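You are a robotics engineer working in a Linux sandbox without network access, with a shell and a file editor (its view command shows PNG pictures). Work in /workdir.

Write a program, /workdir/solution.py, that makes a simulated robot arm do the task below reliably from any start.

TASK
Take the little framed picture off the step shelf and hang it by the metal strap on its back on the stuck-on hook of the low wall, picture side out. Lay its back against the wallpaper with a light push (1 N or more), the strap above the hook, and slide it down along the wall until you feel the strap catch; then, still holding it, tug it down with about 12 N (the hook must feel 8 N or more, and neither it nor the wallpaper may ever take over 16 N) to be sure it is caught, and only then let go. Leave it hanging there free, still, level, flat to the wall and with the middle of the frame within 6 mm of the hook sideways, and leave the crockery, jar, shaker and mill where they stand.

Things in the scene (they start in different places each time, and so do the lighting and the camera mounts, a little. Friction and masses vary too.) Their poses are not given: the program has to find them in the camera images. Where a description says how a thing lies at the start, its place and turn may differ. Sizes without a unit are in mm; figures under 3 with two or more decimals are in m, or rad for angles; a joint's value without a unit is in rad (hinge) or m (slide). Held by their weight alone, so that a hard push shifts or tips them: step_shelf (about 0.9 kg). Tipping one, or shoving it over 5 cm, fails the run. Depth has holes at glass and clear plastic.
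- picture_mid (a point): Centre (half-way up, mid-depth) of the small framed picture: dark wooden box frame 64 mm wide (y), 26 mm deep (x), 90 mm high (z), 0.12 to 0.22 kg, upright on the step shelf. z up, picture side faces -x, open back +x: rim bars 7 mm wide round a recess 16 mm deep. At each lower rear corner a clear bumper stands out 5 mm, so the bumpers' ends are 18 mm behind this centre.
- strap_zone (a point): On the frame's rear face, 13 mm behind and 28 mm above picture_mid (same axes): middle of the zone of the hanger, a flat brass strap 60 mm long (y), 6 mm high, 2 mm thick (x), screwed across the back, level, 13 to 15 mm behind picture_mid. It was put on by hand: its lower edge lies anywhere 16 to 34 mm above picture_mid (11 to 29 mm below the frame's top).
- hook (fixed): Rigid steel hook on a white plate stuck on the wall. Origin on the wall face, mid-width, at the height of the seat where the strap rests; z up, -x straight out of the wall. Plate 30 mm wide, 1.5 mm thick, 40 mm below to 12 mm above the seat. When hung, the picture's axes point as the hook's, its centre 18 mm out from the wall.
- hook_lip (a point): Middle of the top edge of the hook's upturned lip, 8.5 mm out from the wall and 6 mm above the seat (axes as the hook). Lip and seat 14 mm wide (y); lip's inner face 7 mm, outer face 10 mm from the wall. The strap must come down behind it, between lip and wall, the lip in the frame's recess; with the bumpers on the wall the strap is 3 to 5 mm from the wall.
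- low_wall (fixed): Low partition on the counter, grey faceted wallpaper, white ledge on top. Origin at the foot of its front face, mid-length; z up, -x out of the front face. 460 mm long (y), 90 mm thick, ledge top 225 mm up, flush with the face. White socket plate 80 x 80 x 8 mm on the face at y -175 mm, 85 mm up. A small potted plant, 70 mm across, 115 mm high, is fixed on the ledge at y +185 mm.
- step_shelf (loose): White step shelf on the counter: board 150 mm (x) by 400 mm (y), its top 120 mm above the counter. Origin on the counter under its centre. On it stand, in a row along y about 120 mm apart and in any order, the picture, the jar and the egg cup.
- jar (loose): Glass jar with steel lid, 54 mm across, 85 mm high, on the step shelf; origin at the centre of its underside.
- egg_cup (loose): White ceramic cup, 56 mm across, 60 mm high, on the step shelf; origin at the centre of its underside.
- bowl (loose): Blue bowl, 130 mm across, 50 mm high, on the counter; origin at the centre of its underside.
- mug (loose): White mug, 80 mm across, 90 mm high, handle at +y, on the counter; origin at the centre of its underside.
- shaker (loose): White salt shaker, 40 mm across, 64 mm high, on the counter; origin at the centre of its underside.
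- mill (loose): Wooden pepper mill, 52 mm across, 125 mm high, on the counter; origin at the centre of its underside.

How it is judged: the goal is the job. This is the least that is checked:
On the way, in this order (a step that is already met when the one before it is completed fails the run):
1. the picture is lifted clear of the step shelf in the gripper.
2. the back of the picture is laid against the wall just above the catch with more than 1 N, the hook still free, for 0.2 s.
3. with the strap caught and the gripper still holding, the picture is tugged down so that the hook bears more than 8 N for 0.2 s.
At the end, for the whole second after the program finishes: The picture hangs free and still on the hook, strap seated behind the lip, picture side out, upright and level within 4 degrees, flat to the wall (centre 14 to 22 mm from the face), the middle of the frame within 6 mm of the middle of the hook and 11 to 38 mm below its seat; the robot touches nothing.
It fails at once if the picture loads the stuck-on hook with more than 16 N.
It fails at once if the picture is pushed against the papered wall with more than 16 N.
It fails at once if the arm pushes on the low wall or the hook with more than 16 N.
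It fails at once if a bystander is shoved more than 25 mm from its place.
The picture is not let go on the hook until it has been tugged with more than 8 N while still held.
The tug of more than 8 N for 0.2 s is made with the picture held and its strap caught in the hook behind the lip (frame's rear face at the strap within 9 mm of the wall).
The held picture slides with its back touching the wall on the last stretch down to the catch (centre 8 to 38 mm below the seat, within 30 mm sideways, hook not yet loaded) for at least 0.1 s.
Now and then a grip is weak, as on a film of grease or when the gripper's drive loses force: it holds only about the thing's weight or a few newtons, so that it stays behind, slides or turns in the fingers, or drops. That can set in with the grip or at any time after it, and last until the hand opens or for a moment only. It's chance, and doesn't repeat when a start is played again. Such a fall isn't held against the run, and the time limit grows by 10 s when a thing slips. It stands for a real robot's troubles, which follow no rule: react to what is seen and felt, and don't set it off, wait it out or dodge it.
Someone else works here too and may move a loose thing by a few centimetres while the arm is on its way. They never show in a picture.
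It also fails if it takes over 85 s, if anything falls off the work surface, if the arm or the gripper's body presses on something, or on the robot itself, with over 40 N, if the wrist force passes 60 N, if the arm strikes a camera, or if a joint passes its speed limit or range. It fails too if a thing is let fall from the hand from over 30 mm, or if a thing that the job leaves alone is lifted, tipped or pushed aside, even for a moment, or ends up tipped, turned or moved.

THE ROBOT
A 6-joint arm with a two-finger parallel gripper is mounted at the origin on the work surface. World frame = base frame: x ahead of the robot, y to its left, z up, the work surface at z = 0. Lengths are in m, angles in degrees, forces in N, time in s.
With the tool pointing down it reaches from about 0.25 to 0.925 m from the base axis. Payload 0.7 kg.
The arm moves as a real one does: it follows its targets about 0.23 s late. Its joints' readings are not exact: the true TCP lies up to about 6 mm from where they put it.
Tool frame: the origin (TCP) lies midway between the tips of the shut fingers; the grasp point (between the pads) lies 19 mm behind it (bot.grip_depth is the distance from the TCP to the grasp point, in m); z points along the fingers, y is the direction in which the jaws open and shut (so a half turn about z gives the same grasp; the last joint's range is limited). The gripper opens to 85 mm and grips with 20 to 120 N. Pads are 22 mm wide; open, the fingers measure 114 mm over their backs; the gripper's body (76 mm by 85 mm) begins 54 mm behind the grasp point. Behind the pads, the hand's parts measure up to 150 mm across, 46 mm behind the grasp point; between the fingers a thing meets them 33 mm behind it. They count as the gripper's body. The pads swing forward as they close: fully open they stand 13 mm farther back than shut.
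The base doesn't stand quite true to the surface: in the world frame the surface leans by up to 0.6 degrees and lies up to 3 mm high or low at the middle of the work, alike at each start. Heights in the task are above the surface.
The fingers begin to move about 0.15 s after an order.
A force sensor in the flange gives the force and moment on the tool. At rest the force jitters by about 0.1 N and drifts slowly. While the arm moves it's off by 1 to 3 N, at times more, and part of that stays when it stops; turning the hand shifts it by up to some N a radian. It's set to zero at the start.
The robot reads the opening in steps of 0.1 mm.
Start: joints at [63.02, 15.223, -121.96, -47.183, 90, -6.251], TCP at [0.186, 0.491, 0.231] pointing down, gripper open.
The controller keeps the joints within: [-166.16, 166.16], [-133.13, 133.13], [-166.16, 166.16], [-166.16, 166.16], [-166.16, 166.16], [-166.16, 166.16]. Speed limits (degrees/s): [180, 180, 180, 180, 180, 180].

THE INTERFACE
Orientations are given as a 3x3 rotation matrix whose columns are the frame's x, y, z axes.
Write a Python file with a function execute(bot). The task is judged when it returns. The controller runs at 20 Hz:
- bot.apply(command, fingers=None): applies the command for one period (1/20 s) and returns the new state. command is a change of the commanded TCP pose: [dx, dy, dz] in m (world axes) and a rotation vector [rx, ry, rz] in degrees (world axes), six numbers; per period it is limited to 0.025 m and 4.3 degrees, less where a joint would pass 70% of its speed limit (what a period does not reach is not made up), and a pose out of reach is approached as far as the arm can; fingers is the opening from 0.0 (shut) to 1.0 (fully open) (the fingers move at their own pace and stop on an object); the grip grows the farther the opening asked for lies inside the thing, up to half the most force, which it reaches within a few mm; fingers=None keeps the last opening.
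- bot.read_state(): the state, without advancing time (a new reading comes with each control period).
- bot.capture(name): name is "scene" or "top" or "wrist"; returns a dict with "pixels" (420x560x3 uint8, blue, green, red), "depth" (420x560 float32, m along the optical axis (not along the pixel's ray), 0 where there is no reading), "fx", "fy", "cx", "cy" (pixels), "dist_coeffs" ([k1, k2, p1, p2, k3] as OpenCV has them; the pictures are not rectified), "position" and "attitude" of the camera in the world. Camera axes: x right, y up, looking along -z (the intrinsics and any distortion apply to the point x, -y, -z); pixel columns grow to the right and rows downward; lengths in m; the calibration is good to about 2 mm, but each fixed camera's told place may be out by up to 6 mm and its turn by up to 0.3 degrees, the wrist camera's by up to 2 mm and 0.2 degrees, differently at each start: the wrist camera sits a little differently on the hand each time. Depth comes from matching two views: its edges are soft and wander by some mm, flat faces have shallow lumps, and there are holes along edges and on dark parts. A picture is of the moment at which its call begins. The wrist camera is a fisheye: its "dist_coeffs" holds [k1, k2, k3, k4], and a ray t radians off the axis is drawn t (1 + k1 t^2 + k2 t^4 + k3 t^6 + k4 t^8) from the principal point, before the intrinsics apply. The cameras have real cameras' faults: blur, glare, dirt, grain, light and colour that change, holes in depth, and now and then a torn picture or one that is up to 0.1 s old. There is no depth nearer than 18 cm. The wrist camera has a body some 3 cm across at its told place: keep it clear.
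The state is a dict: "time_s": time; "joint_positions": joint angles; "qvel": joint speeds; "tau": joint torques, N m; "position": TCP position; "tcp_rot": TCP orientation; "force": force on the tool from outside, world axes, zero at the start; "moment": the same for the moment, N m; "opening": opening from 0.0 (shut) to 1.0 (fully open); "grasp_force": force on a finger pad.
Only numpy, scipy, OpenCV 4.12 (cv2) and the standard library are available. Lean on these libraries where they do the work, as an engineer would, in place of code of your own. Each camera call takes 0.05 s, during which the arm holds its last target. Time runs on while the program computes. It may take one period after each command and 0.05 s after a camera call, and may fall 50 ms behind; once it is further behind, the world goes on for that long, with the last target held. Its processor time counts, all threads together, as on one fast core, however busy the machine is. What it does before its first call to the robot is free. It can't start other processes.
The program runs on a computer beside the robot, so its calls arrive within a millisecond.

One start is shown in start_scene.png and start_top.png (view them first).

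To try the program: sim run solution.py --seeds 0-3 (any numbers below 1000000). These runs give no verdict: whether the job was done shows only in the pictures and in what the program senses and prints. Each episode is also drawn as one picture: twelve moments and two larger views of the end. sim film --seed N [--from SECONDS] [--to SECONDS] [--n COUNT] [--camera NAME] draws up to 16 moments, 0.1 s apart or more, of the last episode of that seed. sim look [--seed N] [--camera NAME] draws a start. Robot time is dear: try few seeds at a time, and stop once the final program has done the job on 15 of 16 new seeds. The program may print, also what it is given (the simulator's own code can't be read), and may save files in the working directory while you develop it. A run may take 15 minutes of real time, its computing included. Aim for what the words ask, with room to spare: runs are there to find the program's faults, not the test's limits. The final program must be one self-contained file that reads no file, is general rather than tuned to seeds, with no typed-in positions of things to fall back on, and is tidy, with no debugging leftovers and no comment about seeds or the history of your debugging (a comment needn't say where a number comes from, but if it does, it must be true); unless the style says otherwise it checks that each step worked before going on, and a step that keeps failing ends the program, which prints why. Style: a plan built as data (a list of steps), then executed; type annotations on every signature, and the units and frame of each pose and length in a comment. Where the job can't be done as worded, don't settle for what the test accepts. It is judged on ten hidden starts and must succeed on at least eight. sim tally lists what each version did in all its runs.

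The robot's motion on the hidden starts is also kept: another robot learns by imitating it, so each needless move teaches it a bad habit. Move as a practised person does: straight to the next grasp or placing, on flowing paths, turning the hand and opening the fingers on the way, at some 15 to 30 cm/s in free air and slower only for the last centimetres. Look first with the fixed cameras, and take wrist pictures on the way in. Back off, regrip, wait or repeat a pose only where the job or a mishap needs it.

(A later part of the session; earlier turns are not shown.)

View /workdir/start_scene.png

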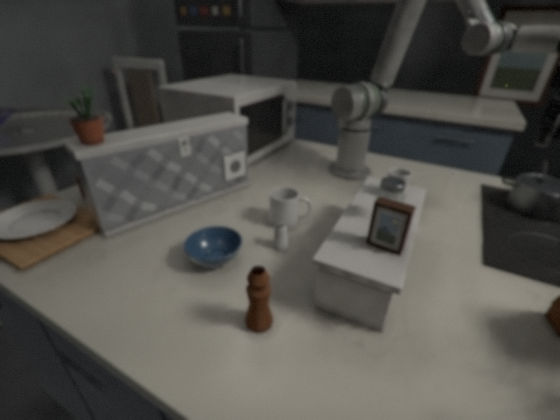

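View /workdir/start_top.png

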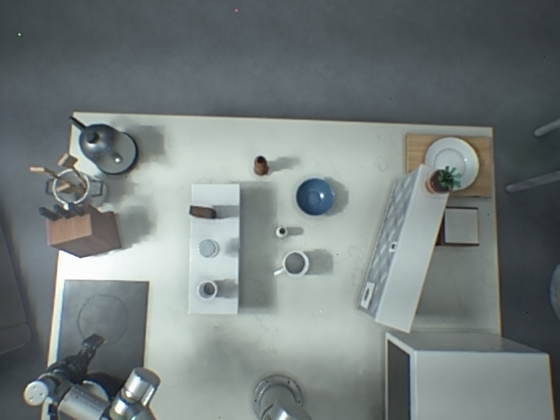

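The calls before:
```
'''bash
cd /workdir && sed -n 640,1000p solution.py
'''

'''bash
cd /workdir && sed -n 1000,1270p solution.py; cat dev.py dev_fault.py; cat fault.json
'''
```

```text
class Job:
    """What is known about the scene.  Poses are in the world frame."""
    arm: Arm
    shelf: Array = field(init=False)         # pose of the shelf's board
    wall: Array = field(init=False)          # pose of the wall as the scene camera has it
    wallpaper: Array = field(init=False)     # its pattern as the scene camera has it
    hook_on_wall: Array = field(init=False)  # m, wall frame
    hook: Array = field(init=False)          # best estimate of the hook's pose
    clutter: Array = field(init=False)       # m, rows of x, y (world) and height of the other things
    picture: Sighting = field(init=False)    # where the picture last rested
    front_votes: float = 0.0                 # for that pose having front and back the right way round
    home: Array = field(init=False)          # pose in which it stood on the shelf
    hold: Optional[Hold] = None
    tare: Array = field(init=False)          # N and N m, world axes: wrench with the picture held free


def hanging_grasp(job: Job, camera_side: int) -> Array:
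    """Tool pose (picture frame) across the width, from above, leaning to the picture side.

    `camera_side` is 1 for the wrist camera over the picture's back and -1 for over its front."""
    pose = turned(make_pose(GRASP_POINT, -Y * LEAN), X if camera_side > 0 else Y)
    return pose @ make_pose(Z * job.arm.bot.grip_depth)


def way_in(job: Job) -> Array:
    """The move (world) that brings the picture one unit nearer to the wall by the base joint alone.

    Coming in this way, no joint has to reverse for the slide; the joints stick when they do."""
    wrist = job.hook[:3, 3] - job.hook[:3, 0] * (BUMPER_X + WRIST_LENGTH * np.sin(LEAN))
    tangent = np.cross(job.hook[:3, 2], wrist)
    return tangent / (tangent @ job.hook[:3, 0])


def lay_start(job: Job) -> Array:
    """The picture's pose (world) just off the wall and above the hook."""
    bumpers = np.array([BUMPER_X, 0, -PICTURE_HALF[2]])
    laid = make_pose(np.array([0, 0, LAY_HEIGHT - PICTURE_HALF[2]]), -Y * TOP_OUT) @ make_pose(-bumpers)
    return make_pose(-LAY_GAP * way_in(job)) @ job.hook @ laid


def held_centre(job: Job) -> Array:
    """Centre of the held picture (m, hook frame)."""
    return (np.linalg.inv(job.hook) @ job.arm.pose @ job.hold.pose)[:3, 3]


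def at_hook(job: Job, pose: Array) -> bool:
    """Whether a picture in this pose (world) may have the hook in its recess."""
    centre = (np.linalg.inv(job.hook) @ pose)[:3, 3]
    return bool(centre[0] > -0.032 and abs(centre[1]) < 0.03 and abs(centre[2]) < 0.06)


def way_up(job: Job, picture: Array) -> list[Array]:
    """Corners (m, world) of the TCP's way to carrying height, with the picture (pose, world) in hand."""
    start, out = job.arm.target[:3, 3], -job.hook[:3, 0]
    centre = (np.linalg.inv(job.hook) @ picture)[:3, 3]
    rise = CARRY_HEIGHT + PICTURE_HALF[2] - job.hook_on_wall[2] - centre[2]
    away = out * max(centre[0] + 0.10, 0)
    if at_hook(job, picture):
        free = start + Z * max(LAY_HEIGHT + 0.004 - centre[2], 0.004)
        return [free - Z * 0.003, free, free + out * 0.02, start + away + Z * rise]
    return [start + 0.5 * away + Z * 0.55 * max(rise, 0), start + away + Z * max(rise, 0)]


def vote_on_front(job: Job, view: View, seen: Sighting) -> None:
    """Add what a sighting says about front and back, and turn the estimate round if outvoted."""
    if seen.quality > 0.4:
        job.front_votes += front_evidence(view, nearest_twin(seen.pose, job.picture.pose))
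    if job.front_votes < 0:
        job.picture.pose, job.front_votes = turned(job.picture.pose, Z), -job.front_votes


def survey(job: Job) -> None:
    """Find shelf, wall, hook and picture with the fixed cameras."""
    top, scene = job.arm.look("top"), job.arm.look("scene")
    top_counter, scene_counter = find_counter(top), find_counter(scene)
    boards = find_patches(top, top_counter, SHELF_TOP, SHELF_SIZE, 0.014)
    ledges = find_patches(top, top_counter, LEDGE_TOP, LEDGE_SIZE, 0.012)
    if not boards or not ledges or max(boards[0].misfit, ledges[0].misfit) > 0.08:
        raise Mishap("the shelf or the wall is not in the top view")
    job.shelf, ledge = boards[0].pose, ledges[0].pose
    if ledge[:3, 0] @ (job.shelf[:3, 3] - ledge[:3, 3]) > 0:
        ledge = turned(ledge, Z)
    wall = fit_wall(scene, scene_counter, ledge @ make_pose(np.array([-LEDGE_SIZE[1] / 2, 0, -LEDGE_TOP])))
    if wall is None:
        raise Mishap("the wall's face is not in the scene view")
    job.hook_on_wall, contrast = find_hook(face_image(scene, wall, -PLATE_THICKNESS)[0])
    if contrast < 0.05:
        raise Mishap("no hook plate shows on the wall")
    job.wall, job.hook = wall, wall @ make_pose(job.hook_on_wall)
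    job.wallpaper = wallpaper_pattern(*face_image(scene, wall))

    views = (top, top_counter), (scene, scene_counter)
    sightings = [sight_picture(view, counter, STANDING, SHELF_TOP, job.shelf[:3, 3], 0.22) for view, counter in views]
    if not any(sightings):
        raise Mishap("the picture is not seen on the shelf")
    job.picture, job.front_votes = sightings[0] or sightings[1], 0.0
    for (view, counter), seen in zip(views, sightings):
        vote_on_front(job, view, seen or refine_either_way(view, counter, job.picture))
    job.home = job.picture.pose

    points = top.points()
    heights = top_counter.height(points)
    on_board = (np.abs(heights - SHELF_TOP) < 0.012) | (np.linalg.norm(points[:, :2] - job.home[:2, 3], axis=1) < 0.05)
    heights[on_board] = np.minimum(heights[on_board], SHELF_TOP)
    job.clutter = np.column_stack([points[:, :2], heights])[heights > 0.012]


def close_in(job: Job, grasp: Callable[[], Array]) -> None:
    """Bring the open hand to a grasp (tool pose, world), following the picture with the wrist camera."""
    arm, known, fixes = job.arm, job.picture, []
    start, first_aim, hanging = arm.target, grasp(), at_hook(job, known.pose)
    last_seen = -np.inf     # s

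    def route(aim: Array) -> list[Array]:
        near, above = (aim[:3, 3] - distance * aim[:3, 2] for distance in (0.03, 0.135))
        if pose_gap(start, first_aim)[0] < 0.11 and pose_gap(start, first_aim)[1] < 0.4:
            return [aim[:3, 3] - 0.06 * aim[:3, 2], near]
        rise = start[:3, 3] + 0.15 * (above - start[:3, 3])
        rise[2] = max(above[2], start[2, 3], CARRY_HEIGHT + 0.04)
        over = [np.append(above[:2], rise[2])] if above[2] < CARRY_HEIGHT else []
        return [rise, *over, above, near]

    def watch() -> bool:
        view = arm.look("wrist")
        counter, distance = find_counter(view), pose_gap(view.pose, known.pose)[0]
        seen = sight_picture(view, counter, known.rest, known.support, known.pose[:3, 3], 0.075)
        if seen is not None:
            usable = distance < 0.36 or pose_gap(seen.pose, known.pose)[0] > 0.02
        else:
            seen = refine_either_way(view, counter, known)
            usable = distance < 0.26 and seen.quality > 0.6      # too near for depth
        if usable:
            pose = nearest_twin(seen.pose, known.pose)
            if pose_gap(pose, known.pose)[0] > 0.008:
                fixes.clear()
            fixes.append(pose)
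            known.pose = median_pose([nearest_twin(fix, pose) for fix in fixes[-3:]])
        vote_on_front(job, view, seen)
        return usable

    arm.fingers = STROKE
    for tick, left in enumerate(arm.glide(route, grasp)):
        if hanging:
            continue
        if tick % (6 if left > 0.2 else 3) == 2 and left > 0.02 and watch():
            last_seen = arm.time
        if 0.025 < left < 0.04 and arm.time > last_seen + 0.65:
            raise Mishap("the wrist camera has lost sight of the picture")
    arm.wait(0.2)
    if not hanging:
        view = arm.look("wrist")
        seen = refine_either_way(view, find_counter(view), known)
        if seen.quality < 0.3:
            raise Mishap("the picture is not between the fingers")
        if seen.quality > 0.6:
            known.pose = seen.pose
        vote_on_front(job, view, seen)
        if pose_gap(grasp(), arm.target)[0] > 0.008 or pose_gap(grasp(), arm.target)[1] > 0.2:
            raise Mishap("the hand is not where the picture needs it")


def reach(job: Job) -> None:
    """Put the open fingers round the standing picture, the hand the way round that turns it least."""
    def turning(side: int) -> float:
        grasp = hanging_grasp(job, side)
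        now, pick, hang = (joint_angles(pose)[5] for pose in
                           (job.arm.target, job.picture.pose @ grasp, lay_start(job) @ grasp))
        return abs(pick - now) + abs(hang - pick) + 100 * (max(abs(pick), abs(hang)) > JOINT_ROOM[5])

    def grasp_now() -> Array:
        return job.picture.pose @ hanging_grasp(job, int(np.sign(towards_camera @ job.picture.pose[:3, 0])))

    towards_camera = min((1, -1), key=turning) * job.picture.pose[:3, 0]
    close_in(job, grasp_now)


def look_at_held(hold: Hold, view: View, guess: Array, freedoms: list[Array]) -> tuple[Array, float]:
    """The held picture's pose (tool frame) refined from `guess`, and how well it fits."""
    tool = view.pose @ np.linalg.inv(hold.camera)
    pose, quality = fit_edges(view, tool @ guess, freedoms)
    return np.linalg.inv(tool) @ pose, quality


def close_fingers(job: Job) -> View:
    """Close on the picture between the fingers, note the hold, and return a wrist view of it."""
    arm = job.arm
    width = 2 * PICTURE_HALF[np.argmax(np.abs(arm.target[:3, 1] @ job.picture.pose[:3, :3]))]
    arm.fingers = width - SQUEEZE
    arm.wait(0.15)
    pose = np.linalg.inv(arm.pose) @ job.picture.pose     # the fingers have not touched it yet
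    arm.wait(0.25 if width > 0.05 else 0.6)
    if abs(arm.opening - width) > 0.004:
        raise Mishap("the fingers did not close on the frame")
    view = arm.look("wrist")
    job.hold = Hold(pose, pose, arm.opening, arm.state["grasp_force"], np.linalg.inv(arm.pose) @ view.pose)
    return view


def grip(job: Job) -> None:
    """Close on the frame's sides, which centres and squares it."""
    view = close_fingers(job)
    hold = job.hold
    hold.look, quality = look_at_held(hold, view, hold.pose, [SHIFT_X, SHIFT_Y, SHIFT_Z, PITCH, YAW])
    if quality > 0.5:
        moved = np.linalg.inv(hold.pose) @ hold.look
        hold.pose = hold.pose @ make_pose(Y * moved[1, 3], Z * rotvec_between(np.eye(4), moved)[2])
    if job.picture.support == SHELF_TOP:
        job.home = job.picture.pose


def still_held(job: Job) -> bool:
    return job.hold is not None and job.arm.opening > job.hold.width - 0.005


def check_held(job: Job) -> None:
    if not still_held(job):
        raise Mishap("the picture has slipped out of the fingers")


def check_firm(job: Job, view: Optional[View] = None) -> None:
    """Raise if the grip has gone slack or, given a wrist view, if the picture has moved in it."""
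    check_held(job)
    hold = job.hold
    if view is None:
        hold.slack = hold.slack + 1 if job.arm.state["grasp_force"] < 0.75 * hold.force else 0
        hold.faltered |= hold.slack > 0
    else:
        pose, quality = look_at_held(hold, view, hold.look, [SHIFT_X, SHIFT_Z, PITCH])
        shift, turn = pose_gap(pose, hold.look)
        if quality < 0.3:     # far out of place, or only dazzled
            hold.moved += 0.5
        else:
            hold.moved = hold.moved + 1 if shift > 0.009 or turn > np.radians(3) else 0
    if hold.slack >= 5:
        raise Mishap("the grip has gone slack")
    if hold.moved >= 2:
        raise Mishap("the picture has moved in the fingers")


def sight_hook(job: Job, view: View) -> Optional[Array]:
    """The hook's pose (world) from a wrist view, by way of the wallpaper, as the picture may hide it."""
    wall = fit_wall(view, find_counter(view), job.wall)
    if wall is None:
        return None
    image, clear = face_image(view, wall)
    offset, agreement = match_wallpaper(wallpaper_pattern(image, clear), job.wallpaper)
    if clear.mean() < 0.15 or agreement < 0.5:
        return None
    return wall @ make_pose(job.hook_on_wall + Y * offset)


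def carry(job: Job) -> None:
    """Lift the picture and bring it to just before the wall, the strap above the hook."""
    arm, fixes = job.arm, []
    hanging = at_hook(job, job.picture.pose)
    lift = way_up(job, job.picture.pose)

    def route(aim: Array) -> list[Array]:
        if hanging:
            return lift[:2]
        return [*lift, aim[:3, 3] - 0.15 * way_in(job) + Z * 0.10, aim[:3, 3] - 0.03 * way_in(job) + Z * 0.02]

    for tick, left in enumerate(arm.glide(route, lambda: lay_start(job) @ np.linalg.inv(job.hold.pose), 0.01)):
        check_firm(job)
        if hanging:
            continue
        if tick % (4 if left > 0.25 else 3) == 2 and left > 0.008:
            view = arm.look("wrist")
            check_firm(job, view)
            if left < 0.25 and (hook := sight_hook(job, view)) is not None:
                fixes.append(hook)
                job.hook = median_pose(fixes[-3:])
        if left < 0.03 and not fixes:
            raise Mishap("the wrist camera does not find the wall")


def loads(job: Job) -> tuple[float, float]:
    """How hard (N) the held picture is pushed off the wall, and how hard it is held up.

    The push is read from the moment, which is much steadier than the force."""
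    wrench = job.arm.wrench - job.tare
    return float(wrench[3:] @ job.hook[:3, 1] / PUSH_LEVER), float(wrench[:3] @ job.hook[:3, 2])


def creep(job: Job, inward: float, downward: float) -> None:
    """Move for one period at these speeds (m/s) towards the wall and down it.

    At a contact, one period of negative speed takes back what the lagging arm has yet to carry out."""
    job.arm.shift((inward * way_in(job) - downward * job.hook[:3, 2]) * PERIOD)
    check_held(job)


def lay(job: Job) -> None:
    """Feel for the wall, and press the picture's back lightly against it."""
    arm, wrenches, pushes = job.arm, [], [0.0]
    earliest, latest = (-0.0025, 0.0018) if job.hold.faltered else (-0.004, 0.003)   # m, for the touch
    sink = 0.7 * CREEP      # m/s; keeps the joints running the way the slide will need them
    for tick in range(10):
        creep(job, 2 * CREEP if tick < 5 else CREEP, sink)
        wrenches.append(arm.wrench)
        if (arm.wrench - wrenches[0])[3:] @ job.hook[:3, 1] > 2.0 * PUSH_LEVER:
            raise Mishap("the picture touches something before the wall")
    job.tare = np.mean(wrenches[-5:], axis=0)
    while pushes[-1] < 0.7:
        creep(job, CREEP, sink)
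        check_firm(job)
        pushes.append(loads(job)[0])
        if len(pushes) > 16 and np.median(pushes[-7:]) - np.median(pushes[:9]) > 0.19:
            raise Mishap("the picture turns in the fingers")
        if held_centre(job)[0] + BUMPER_X > latest:
            raise Mishap("the wall is not felt where it was seen")
    touch = held_centre(job)[0]
    creep(job, -CREEP * 0.18 / PERIOD, sink)
    if touch + BUMPER_X < earliest:
        raise Mishap("the wall is felt sooner than it should be")
    steady, began = 0, arm.time
    while steady < 5:
        push = loads(job)[0]
        steady = steady + 1 if push > 1.5 else 0
        creep(job, CREEP / 4 * (push < 1.6 and arm.time > began + 0.25), sink / 2)
        if held_centre(job)[0] > touch + 0.001 or arm.time > began + 3:
            raise Mishap("the picture gives way in the fingers")


def slide(job: Job) -> None:
    """Slide down the wall under a light push until the strap catches."""
    eased = 0.0     # m, how far the push has been adjusted; kept small, as the strap's slot is narrow
    while True:
        push, lift = loads(job)
        if lift > 1.8 + 0.4 * min(push, 6.0):
            break
        if held_centre(job)[2] < LOWEST:
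            raise Mishap("the strap did not catch")
        step = np.clip(eased + 2e-4 * (PUSH - push) * PERIOD, -0.0004, 0.0004) - eased
        eased += step
        creep(job, step / PERIOD, SLIDE)
    creep(job, 0.0, -SLIDE)


def tug(job: Job) -> None:
    """Pull down until the hook has borne nearly the whole of TUG for a moment.

    The pull comes from the shoulder alone, as the other joints would add side forces.  Should the
    pads slide, it goes on until the frame is seated in the hand."""
    arm = job.arm
    lever = np.linalg.norm(job.hook[:2, 3])     # m
    under_way, borne = SLIDE * 0.12, 0          # m, commanded but not yet carried out; periods
    while borne < 8:
        push, lift = loads(job)
        missing = TUG + WALL_FRICTION * min(push, 8.0) - lift
        borne = borne + 1 if missing < 1.5 else 0
        step = float(np.clip(0.3 * (missing / STIFFNESS - under_way), 0, CREEP * PERIOD)) * (missing > 0.8)
        under_way = 0.8 * under_way + step
        base = joint_angles(arm.target)[0]
        turn = np.array([-np.sin(base), np.cos(base), 0]) * step / lever
        arm.command(make_pose(SHOULDER, turn) @ make_pose(-SHOULDER) @ arm.target)
        check_held(job)
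        if lift > 7.0 and held_centre(job)[2] > HIGHEST:
            raise Mishap("the picture caught too high for the strap to be in the hook")
        if held_centre(job)[2] < LOWEST:
            raise Mishap("the tug does not build up")
```

```text
            raise Mishap("the tug does not build up")


def let_go(job: Job) -> None:
    """Open the hand and draw it back along the fingers."""
    arm = job.arm
    arm.fingers, job.hold = STROKE, None
    arm.wait(0.3)
    arm.go(arm.target @ make_pose(-Z * 0.075), [])
    arm.wait(0.25)


def sight_hanging(job: Job, scene: View) -> Optional[Array]:
    """The picture's pose (hook frame) if the scene view shows it on the hook."""
    hook = job.wall @ make_pose(job.hook_on_wall)
    fits = [fit_edges(scene, hook @ make_pose(np.array([-BUMPER_X, y, -z])), [SHIFT_Y, SHIFT_Z, ROLL])
            for y, z in product((-0.007, 0.0, 0.007), STRAP_RANGE)]
    pose, quality = max(fits, key=lambda fit: fit[1])
    return np.linalg.inv(hook) @ pose if quality > 0.3 and front_evidence(scene, pose) > 0.3 else None


def hang_up(job: Job) -> None:
    """Leave the picture to the hook."""
    job.picture = Sighting(job.arm.pose @ job.hold.pose, STANDING, 0.0, 1.0)
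    let_go(job)


def inspect(job: Job) -> None:
    """Check that the picture hangs level and on the middle of the hook."""
    pose, quality = fit_edges(job.arm.look("wrist"), job.picture.pose, [SHIFT_X, SHIFT_Y, SHIFT_Z, ROLL])
    pose = np.linalg.inv(job.hook) @ pose
    if quality < 0.6 or pose[2, 3] < -0.05 or abs(rotvec_between(np.eye(4), pose)[0]) > np.radians(3):
        pose = sight_hanging(job, job.arm.look("scene"))     # blurred, but it sees the whole face
    if pose is None:
        raise Mishap("the picture is not seen on the hook")
    aside, roll = 1e3 * pose[1, 3], np.degrees(rotvec_between(np.eye(4), pose)[0])   # mm, degrees
    report = f"it hangs {aside:+.1f} mm from the hook's middle and {roll:+.1f} degrees from level"
    if abs(aside) > 5.5 or abs(roll) > 3.8:
        raise Mishap(report)
    print(report)


# ------------------------------------------------------------------------------ after a mishap

# Points (m, tool frame) on fingers, links, body, wrist and camera, at a grasp and on the way to it.
HAND = np.vstack([part.reshape(-1, 3) - Z * back for back in (0.0, 0.05) for part in (
    grid([-0.011, 0.011], [-0.057, -0.043, 0.043, 0.057], [-0.015, -0.035]),
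    grid([-0.02, 0.02], np.linspace(-0.075, 0.075, 7), [-0.065, -0.09]),
    grid([-0.04, 0.0, 0.04], [-0.045, 0.0, 0.045], np.linspace(-0.075, -0.26, 8)),
    grid([0.065, 0.085], [-0.017, 0.017], [-0.125, -0.16]))])


def estimate_slip(job: Job) -> None:
    """Find anew how the picture sits between the pads, however far it has slid or turned."""
    hold, view = job.hold, job.arm.look("wrist")
    guesses = [hold.look @ make_pose(GRASP_POINT, Y * turn) @ make_pose(Z * slip - GRASP_POINT)
               for slip, turn in product((0.0, -0.008, -0.016, -0.024, 0.008), (0.0, -0.1, 0.1))]
    fits = [look_at_held(hold, view, guess, [SHIFT_X, SHIFT_Z, PITCH]) for guess in guesses]
    pose, quality = max(fits, key=lambda fit: fit[1] - np.dot(pose_gap(fit[0], hold.look), (5.0, 0.8)))
    if quality > 0.4:     # of fits that are about as good, the one with the least slip
        hold.pose = pose


def fetch_over(job: Job, place: Array, clearance: float) -> None:
    """Carry the held picture to `clearance` (m) above a pose (world)."""
    arm = job.arm
    now = arm.target @ job.hold.pose
    goal = make_pose(Z * clearance) @ place @ np.linalg.inv(job.hold.pose)
    above = goal[:3, 3] + Z * (CARRY_HEIGHT + PICTURE_HALF[2] - place[2, 3] - clearance)
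    corners = [*way_up(job, now), above, goal[:3, 3] + Z * 0.04]
    for _ in arm.glide(lambda aim: corners, lambda: goal):
        check_held(job)
    arm.wait(0.2)


def set_down(job: Job, place: Array) -> None:
    """Lower the held picture from above a pose (world) until its support is felt."""
    arm, speed = job.arm, 0.010     # m/s
    goal = place @ np.linalg.inv(job.hold.pose)
    if arm.target[2, 3] > goal[2, 3] + 0.014:
        arm.go(make_pose(Z * 0.012) @ goal, [], end_speed=speed)
        arm.wait(0.15)
    lowest = min(goal[2, 3], (place @ np.linalg.inv(job.hold.look))[2, 3]) - 0.010     # m, slid or not
    forces = [arm.wrench[2]]
    while arm.pose[2, 3] > lowest and still_held(job):
        arm.shift(-Z * speed * PERIOD)
        forces.append(arm.wrench[2])
        if len(forces) > 4 and min(forces[-2:]) > np.median(forces[:4]) + 1.5:
            arm.shift(Z * speed * 0.15)
            break


def put_back(job: Job) -> None:
    """Stand the picture on the shelf again if it is still held, so that it can be gripped afresh."""
    job.arm.wait(0.35)
    if still_held(job):
        estimate_slip(job)
        now = job.arm.pose @ job.hold.pose
        place = job.home
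        if np.linalg.norm(now[:2, 3] - place[:2, 3]) > 0.015:
            fetch_over(job, place, 0.03)
            estimate_slip(job)
        set_down(job, place)


def over_shelf(job: Job, pose: Array) -> bool:
    """Whether a pose (world) lies above the shelf's board."""
    across, along = np.abs((np.linalg.inv(job.shelf) @ pose)[:2, 3])
    return bool(along < SHELF_SIZE[0] / 2 and across < SHELF_SIZE[1] / 2)


def look_around(job: Job, near: Array, radius: float) -> Optional[Sighting]:
    """The picture, resting in any way within `radius` (m) of `near` (m, world), by all cameras."""
    views = [job.arm.look(camera) for camera in ("wrist", "top", "scene")]
    if (pose := sight_hanging(job, views[2])) is not None:
        return Sighting(job.hook @ make_pose(pose[:3, 3]), STANDING, 0.0, 1.0)
    sightings = []
    for view in views:
        counter = find_counter(view)
        for rest, support in product((STANDING, FLAT, ON_SIDE), (SHELF_TOP, 0.0)):
            seen = sight_picture(view, counter, rest, support, near, radius)
            if seen is not None and (support == 0.0 or over_shelf(job, seen.pose)):
                sightings.append(seen)
    if not sightings:
        return None
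    best = max(sightings, key=lambda seen: seen.quality)
    best = next(seen for seen in sightings if seen.rest == best.rest      # the wrist camera's, if any
                and pose_gap(seen.pose, best.pose)[0] < 0.025)
    best.pose = nearest_twin(best.pose, job.home)
    if pose_gap(best.pose, job.home)[0] < 0.04 and pose_gap(best.pose, job.home)[1] < 0.5:
        return best      # it stands as it stood before
    fits = [(view, refine_either_way(view, find_counter(view), best)) for view in views]
    same = [(view, seen.pose) for view, seen in fits if seen.quality > 0.35]
    job.front_votes = sum(front_evidence(view, nearest_twin(pose, best.pose)) for view, pose in same)
    if job.front_votes < 0:
        best.pose, job.front_votes = turned(best.pose, Z), -job.front_votes
    upright = sum(top_evidence(view, nearest_twin(pose, best.pose)) for view, pose in same)
    if upright + 0.3 * best.pose[2, 2] < 0:       # in doubt, a standing picture stands on its foot
        best.pose = turned(best.pose, X)
    return best


def find_again(job: Job) -> None:
    """Open the hand, clear the view, and find where the picture has come to rest."""
    arm = job.arm
    if still_held(job) or pose_gap(arm.target, job.picture.pose)[0] < 0.06:
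        let_go(job)
    else:
        arm.fingers, job.hold = STROKE, None
        arm.wait(0.3)
    seen = look_around(job, arm.target[:3, 3], 0.45)
    if seen is None:     # the arm may be hiding it
        aside = np.append(unit(job.shelf[:2, 3]) * 0.33, CARRY_HEIGHT + 0.1)     # m, world
        arm.go(make_pose(aside - arm.target[:3, 3]) @ arm.target, [np.append(arm.target[:2, 3], aside[2])])
        arm.wait(0.3)
        seen = look_around(job, aside, 0.6)
    if seen is None:
        raise Mishap("the picture is nowhere to be seen")
    job.picture = seen


def is_workable(tool: Array, counter_z: float, clutter: cKDTree, heights: Array) -> bool:
    """Whether the arm can take a tool pose (world) clear of the counter (at `counter_z`, m) and the clutter."""
    joints = joint_angles(tool)
    if (-tool[2, 2] < np.cos(np.radians(62)) or np.any(np.abs(joints) > JOINT_ROOM)
            or joints[2] > -0.4 or np.sin(joints[4]) < 0.4):
        return False
    # The undersides of the wrist link and the forearm, in the frame that turns with the base.
    slopes = np.cumsum(joints[1:4] * [1, -1, 1])
    links = np.array([UPPER_ARM, FOREARM, WRIST_LINK])[:, None] * np.column_stack([np.sin(slopes), 0 * slopes, np.cos(slopes)])
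    elbow, end, wrist = SHOULDER + np.cumsum(links, axis=0)
    limbs = np.vstack([
        (np.linspace(start, stop, 9)[:, None] + grid([-0.035, 0.035], ys, [-0.042]).reshape(-1, 3)).reshape(-1, 3)
        for start, stop, ys in ((elbow, end, [-0.02, 0.01, 0.04]), (end, end, np.linspace(-0.065, 0.08, 7)),
                                (end, wrist, [0.02, 0.057, 0.095]))])
    points = np.vstack([transform(tool, HAND), transform(make_pose(rotvec=Z * joints[0]), limbs)])
    return all(point[2] - counter_z > heights[near].max(initial=0.0) + 0.002
               for point, near in zip(points, clutter.query_ball_point(points[:, :2], 0.014)))


def plan_righting(job: Job) -> tuple[Array, Array]:
    """A grasp (picture frame) on the fallen picture and a pose (world) in which to put it on the shelf.

    It is stood up at once if the hand has room for that, and otherwise laid where the hand will."""
    fallen, clutter = job.picture.pose, cKDTree(job.clutter[:, :2])
    counter_z = job.home[2, 3] - SHELF_TOP - PICTURE_HALF[2]
    spot = job.shelf[:3, 3] + job.shelf[:3, 1] * (job.shelf[:3, 1] @ (job.home[:3, 3] - job.shelf[:3, 3]))
    up = np.round(fallen[2, :3])     # picture frame
    options = []
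    for jaw, tilt in product((X, -X, Y, -Y), np.radians([0, 30, -30, 45, -45])):
        if jaw @ up:
            continue
        along = -Rotation.from_rotvec(jaw * tilt).apply(up)
        grasp = upright_pose(along * (job.arm.bot.grip_depth - max(np.abs(along) @ PICTURE_HALF - 0.024, 0.006)),
                             np.cross(jaw, along), along)
        if not is_workable(fallen @ grasp, counter_z, clutter, job.clutter[:, 2]):
            continue
        for new_up, yaw in product((up, np.cross(jaw, up), -np.cross(jaw, up)), np.arange(8) * np.pi / 4):
            centre = np.append(spot[:2], counter_z + SHELF_TOP + np.abs(new_up) @ PICTURE_HALF)
            level = upright_pose(centre, job.shelf[:3, 0], job.home[:3, 2]) @ make_pose(rotvec=Z * yaw)
            place = level @ np.linalg.inv(upright_pose(np.zeros(3), jaw, new_up))
            turning = np.abs(np.diff([joint_angles(pose)[5] for pose in
                                      (job.arm.target, fallen @ grasp, place @ grasp)])).sum()
            options.append((-100 * new_up[2] + turning - 5 * abs(tilt), grasp, place))
    for _, grasp, place in sorted(options, key=lambda option: option[0]):
        if is_workable(place @ grasp, counter_z, clutter, job.clutter[:, 2]):
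            return grasp, place
    raise Mishap("there is no room for the hand where the picture lies")


def stand_up(job: Job) -> None:
    """Stand a fallen picture on the shelf, in two goes if it has to be."""
    goes = 0
    while job.picture.pose[2, 2] < 0.9 or not (job.picture.support or at_hook(job, job.picture.pose)):
        if (goes := goes + 1) > 3:
            raise Mishap("the picture will not stand")
        grasp, place = plan_righting(job)
        fallen = job.picture.pose
        close_in(job, lambda: nearest_twin(job.picture.pose, fallen) @ grasp)
        job.picture.pose = nearest_twin(job.picture.pose, fallen)
        close_fingers(job)
        fetch_over(job, place, 0.012)
        set_down(job, place)
        find_again(job)


# ----------------------------------------------------------------------------------- the plan

@dataclass(frozen=True)
class Step:
    name: str
    action: Callable[[Job], None]


SURVEY = [Step("survey the scene", survey)]
HANG = [
    Step("reach for the picture", reach),
    Step("grip it", grip),
    Step("carry it to the wall", carry),
    Step("lay it against the wall", lay),
    Step("slide it down to the catch", slide),
    Step("tug it", tug),
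    Step("let go", hang_up),
    Step("check how it hangs", inspect),
]
RECOVER = [
    Step("put the picture back", put_back),
    Step("find it again", find_again),
    Step("stand it up", stand_up),
]
MOST_FAILURES = 5   # of any one step


def execute(bot: Any) -> None:
    """Run the plan; after a mishap, recover and take it up again from the reach."""
    cv2.setNumThreads(1)
    job, failures = Job(Arm(bot)), Counter()
    plan = SURVEY + HANG
    while plan:
        step = plan.pop(0)
        try:
            step.action(job)
        except Mishap as mishap:
            print(f"could not {step.name} at {job.arm.time:.1f} s: {mishap}")
            failures[step.name] += 1
            if failures[step.name] == MOST_FAILURES:
                print(f"giving up: failed {MOST_FAILURES} times to {step.name}")
                return
            plan = (SURVEY if step in SURVEY else RECOVER) + HANG
"""Development wrapper: runs solution.py and logs states and pictures to runs/."""
import sys, os, pickle, time, cv2, numpy as np, hashlib, traceback
sys.path.insert(0,'/workdir')
import solution as S
class Bot:
    def __init__(s,b): s.b=b; s.grip_depth=b.grip_depth; s.log=[]; s.caps=[]; s.tag=''; s.job=None; s.hack=None
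    def read_state(s): return s.b.read_state()
    def apply(s,c,f=None):
        if s.hack: f=s.hack(s,f)
        st=s.b.apply(c,f); s.log.append(dict(st,tag=s.tag,target=s.job.arm.target if s.job else None,f=f)); return st
    def capture(s,n):
        st=s.b.read_state(); c=s.b.capture(n); s.caps.append(dict(c,name=n,tag=s.tag,state=st)); return c
def execute(bot,hack=None):
    B=Bot(bot); B.hack=hack; notes=[]; snaps=[]
    def wrap(step):
        def act(job):
            B.job=job; B.tag=step.action.__name__; t=bot.read_state()['time_s']
            try: step.action(job)
            finally:
                notes.append(f'{B.tag} {bot.read_state()["time_s"]-t:.1f}')
                snaps.append((B.tag,bot.read_state()['time_s'],{k:pickle.loads(pickle.dumps(v.__dict__ if k in('picture','hold') and v is not None else v)) for k,v in job.__dict__.items() if k!='arm'}))
        return S.Step(step.name,act)
    for n in dir(S):
        v=getattr(S,n)
        if isinstance(v,list) and v and isinstance(v[0],S.Step): v[:]=[wrap(x) if x.action.__name__!='act' else x for x in v]
    try: S.execute(B)
    except BaseException as e: print(traceback.format_exc()[-900:] if type(e).__name__!="Over" else "OVER")
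    try:
        B.tag='after'; B.capture('wrist'); B.capture('scene'); B.capture('top')
    except BaseException: pass
    p=B.caps[0]['position']; name=f'{int(time.time())%100000}_{int(abs(p[0])*1e4)%1000:03d}{int(abs(p[1])*1e4)%1000:03d}'
    print('RUN',name,' | '.join(notes))
    for i in range(0,len(B.caps),50):
        pickle.dump([dict(c,depth=(c['depth']*1e4).clip(0,65535).astype(np.uint16)) for c in B.caps[i:i+50]],open(f'/workdir/runs/{name}.c{i//50}','wb'))
    pickle.dump(dict(log=B.log,snaps=snaps),open(f'/workdir/runs/{name}.log','wb'))
import sys,json; sys.path.insert(0,'/workdir')
import dev, solution as S, numpy as np
cfg=json.load(open('/workdir/fault.json'))
def execute(bot):
    st={'n':0,'k':0}; rng=np.random.default_rng(int(bot.capture('top')['position'][0]*1e6))
    kind=cfg['kind']; tag=cfg.get('tag','carry'); at=int(rng.integers(*cfg['at']))
    if kind=='slack':
        ap=bot.apply
        class W:
            grip_depth=bot.grip_depth; read_state=staticmethod(bot.read_state); capture=staticmethod(bot.capture)
            def apply(s,c,f):
                r=dict(ap(c,f))
                if st['n']>at and st['k']==0:
                    r['grasp_force']*=.6
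                    if f>.99: st['k']=1
                return r
        b=W()
    else: b=bot
    def hack(B,f):
        if B.tag==tag: st['n']+=1
        if kind=='drop' and st['n']>at and st['k']<cfg['len']: st['k']+=1; return .8
        if kind=='weak' and st['n']>at and st['k']==0:
            if f>.99: st['k']=1
            else: return cfg['mm']/85
        return f
    dev.execute(b,hack)
{"kind":"drop","tag":"slide","at":[25,30],"len":8}
```

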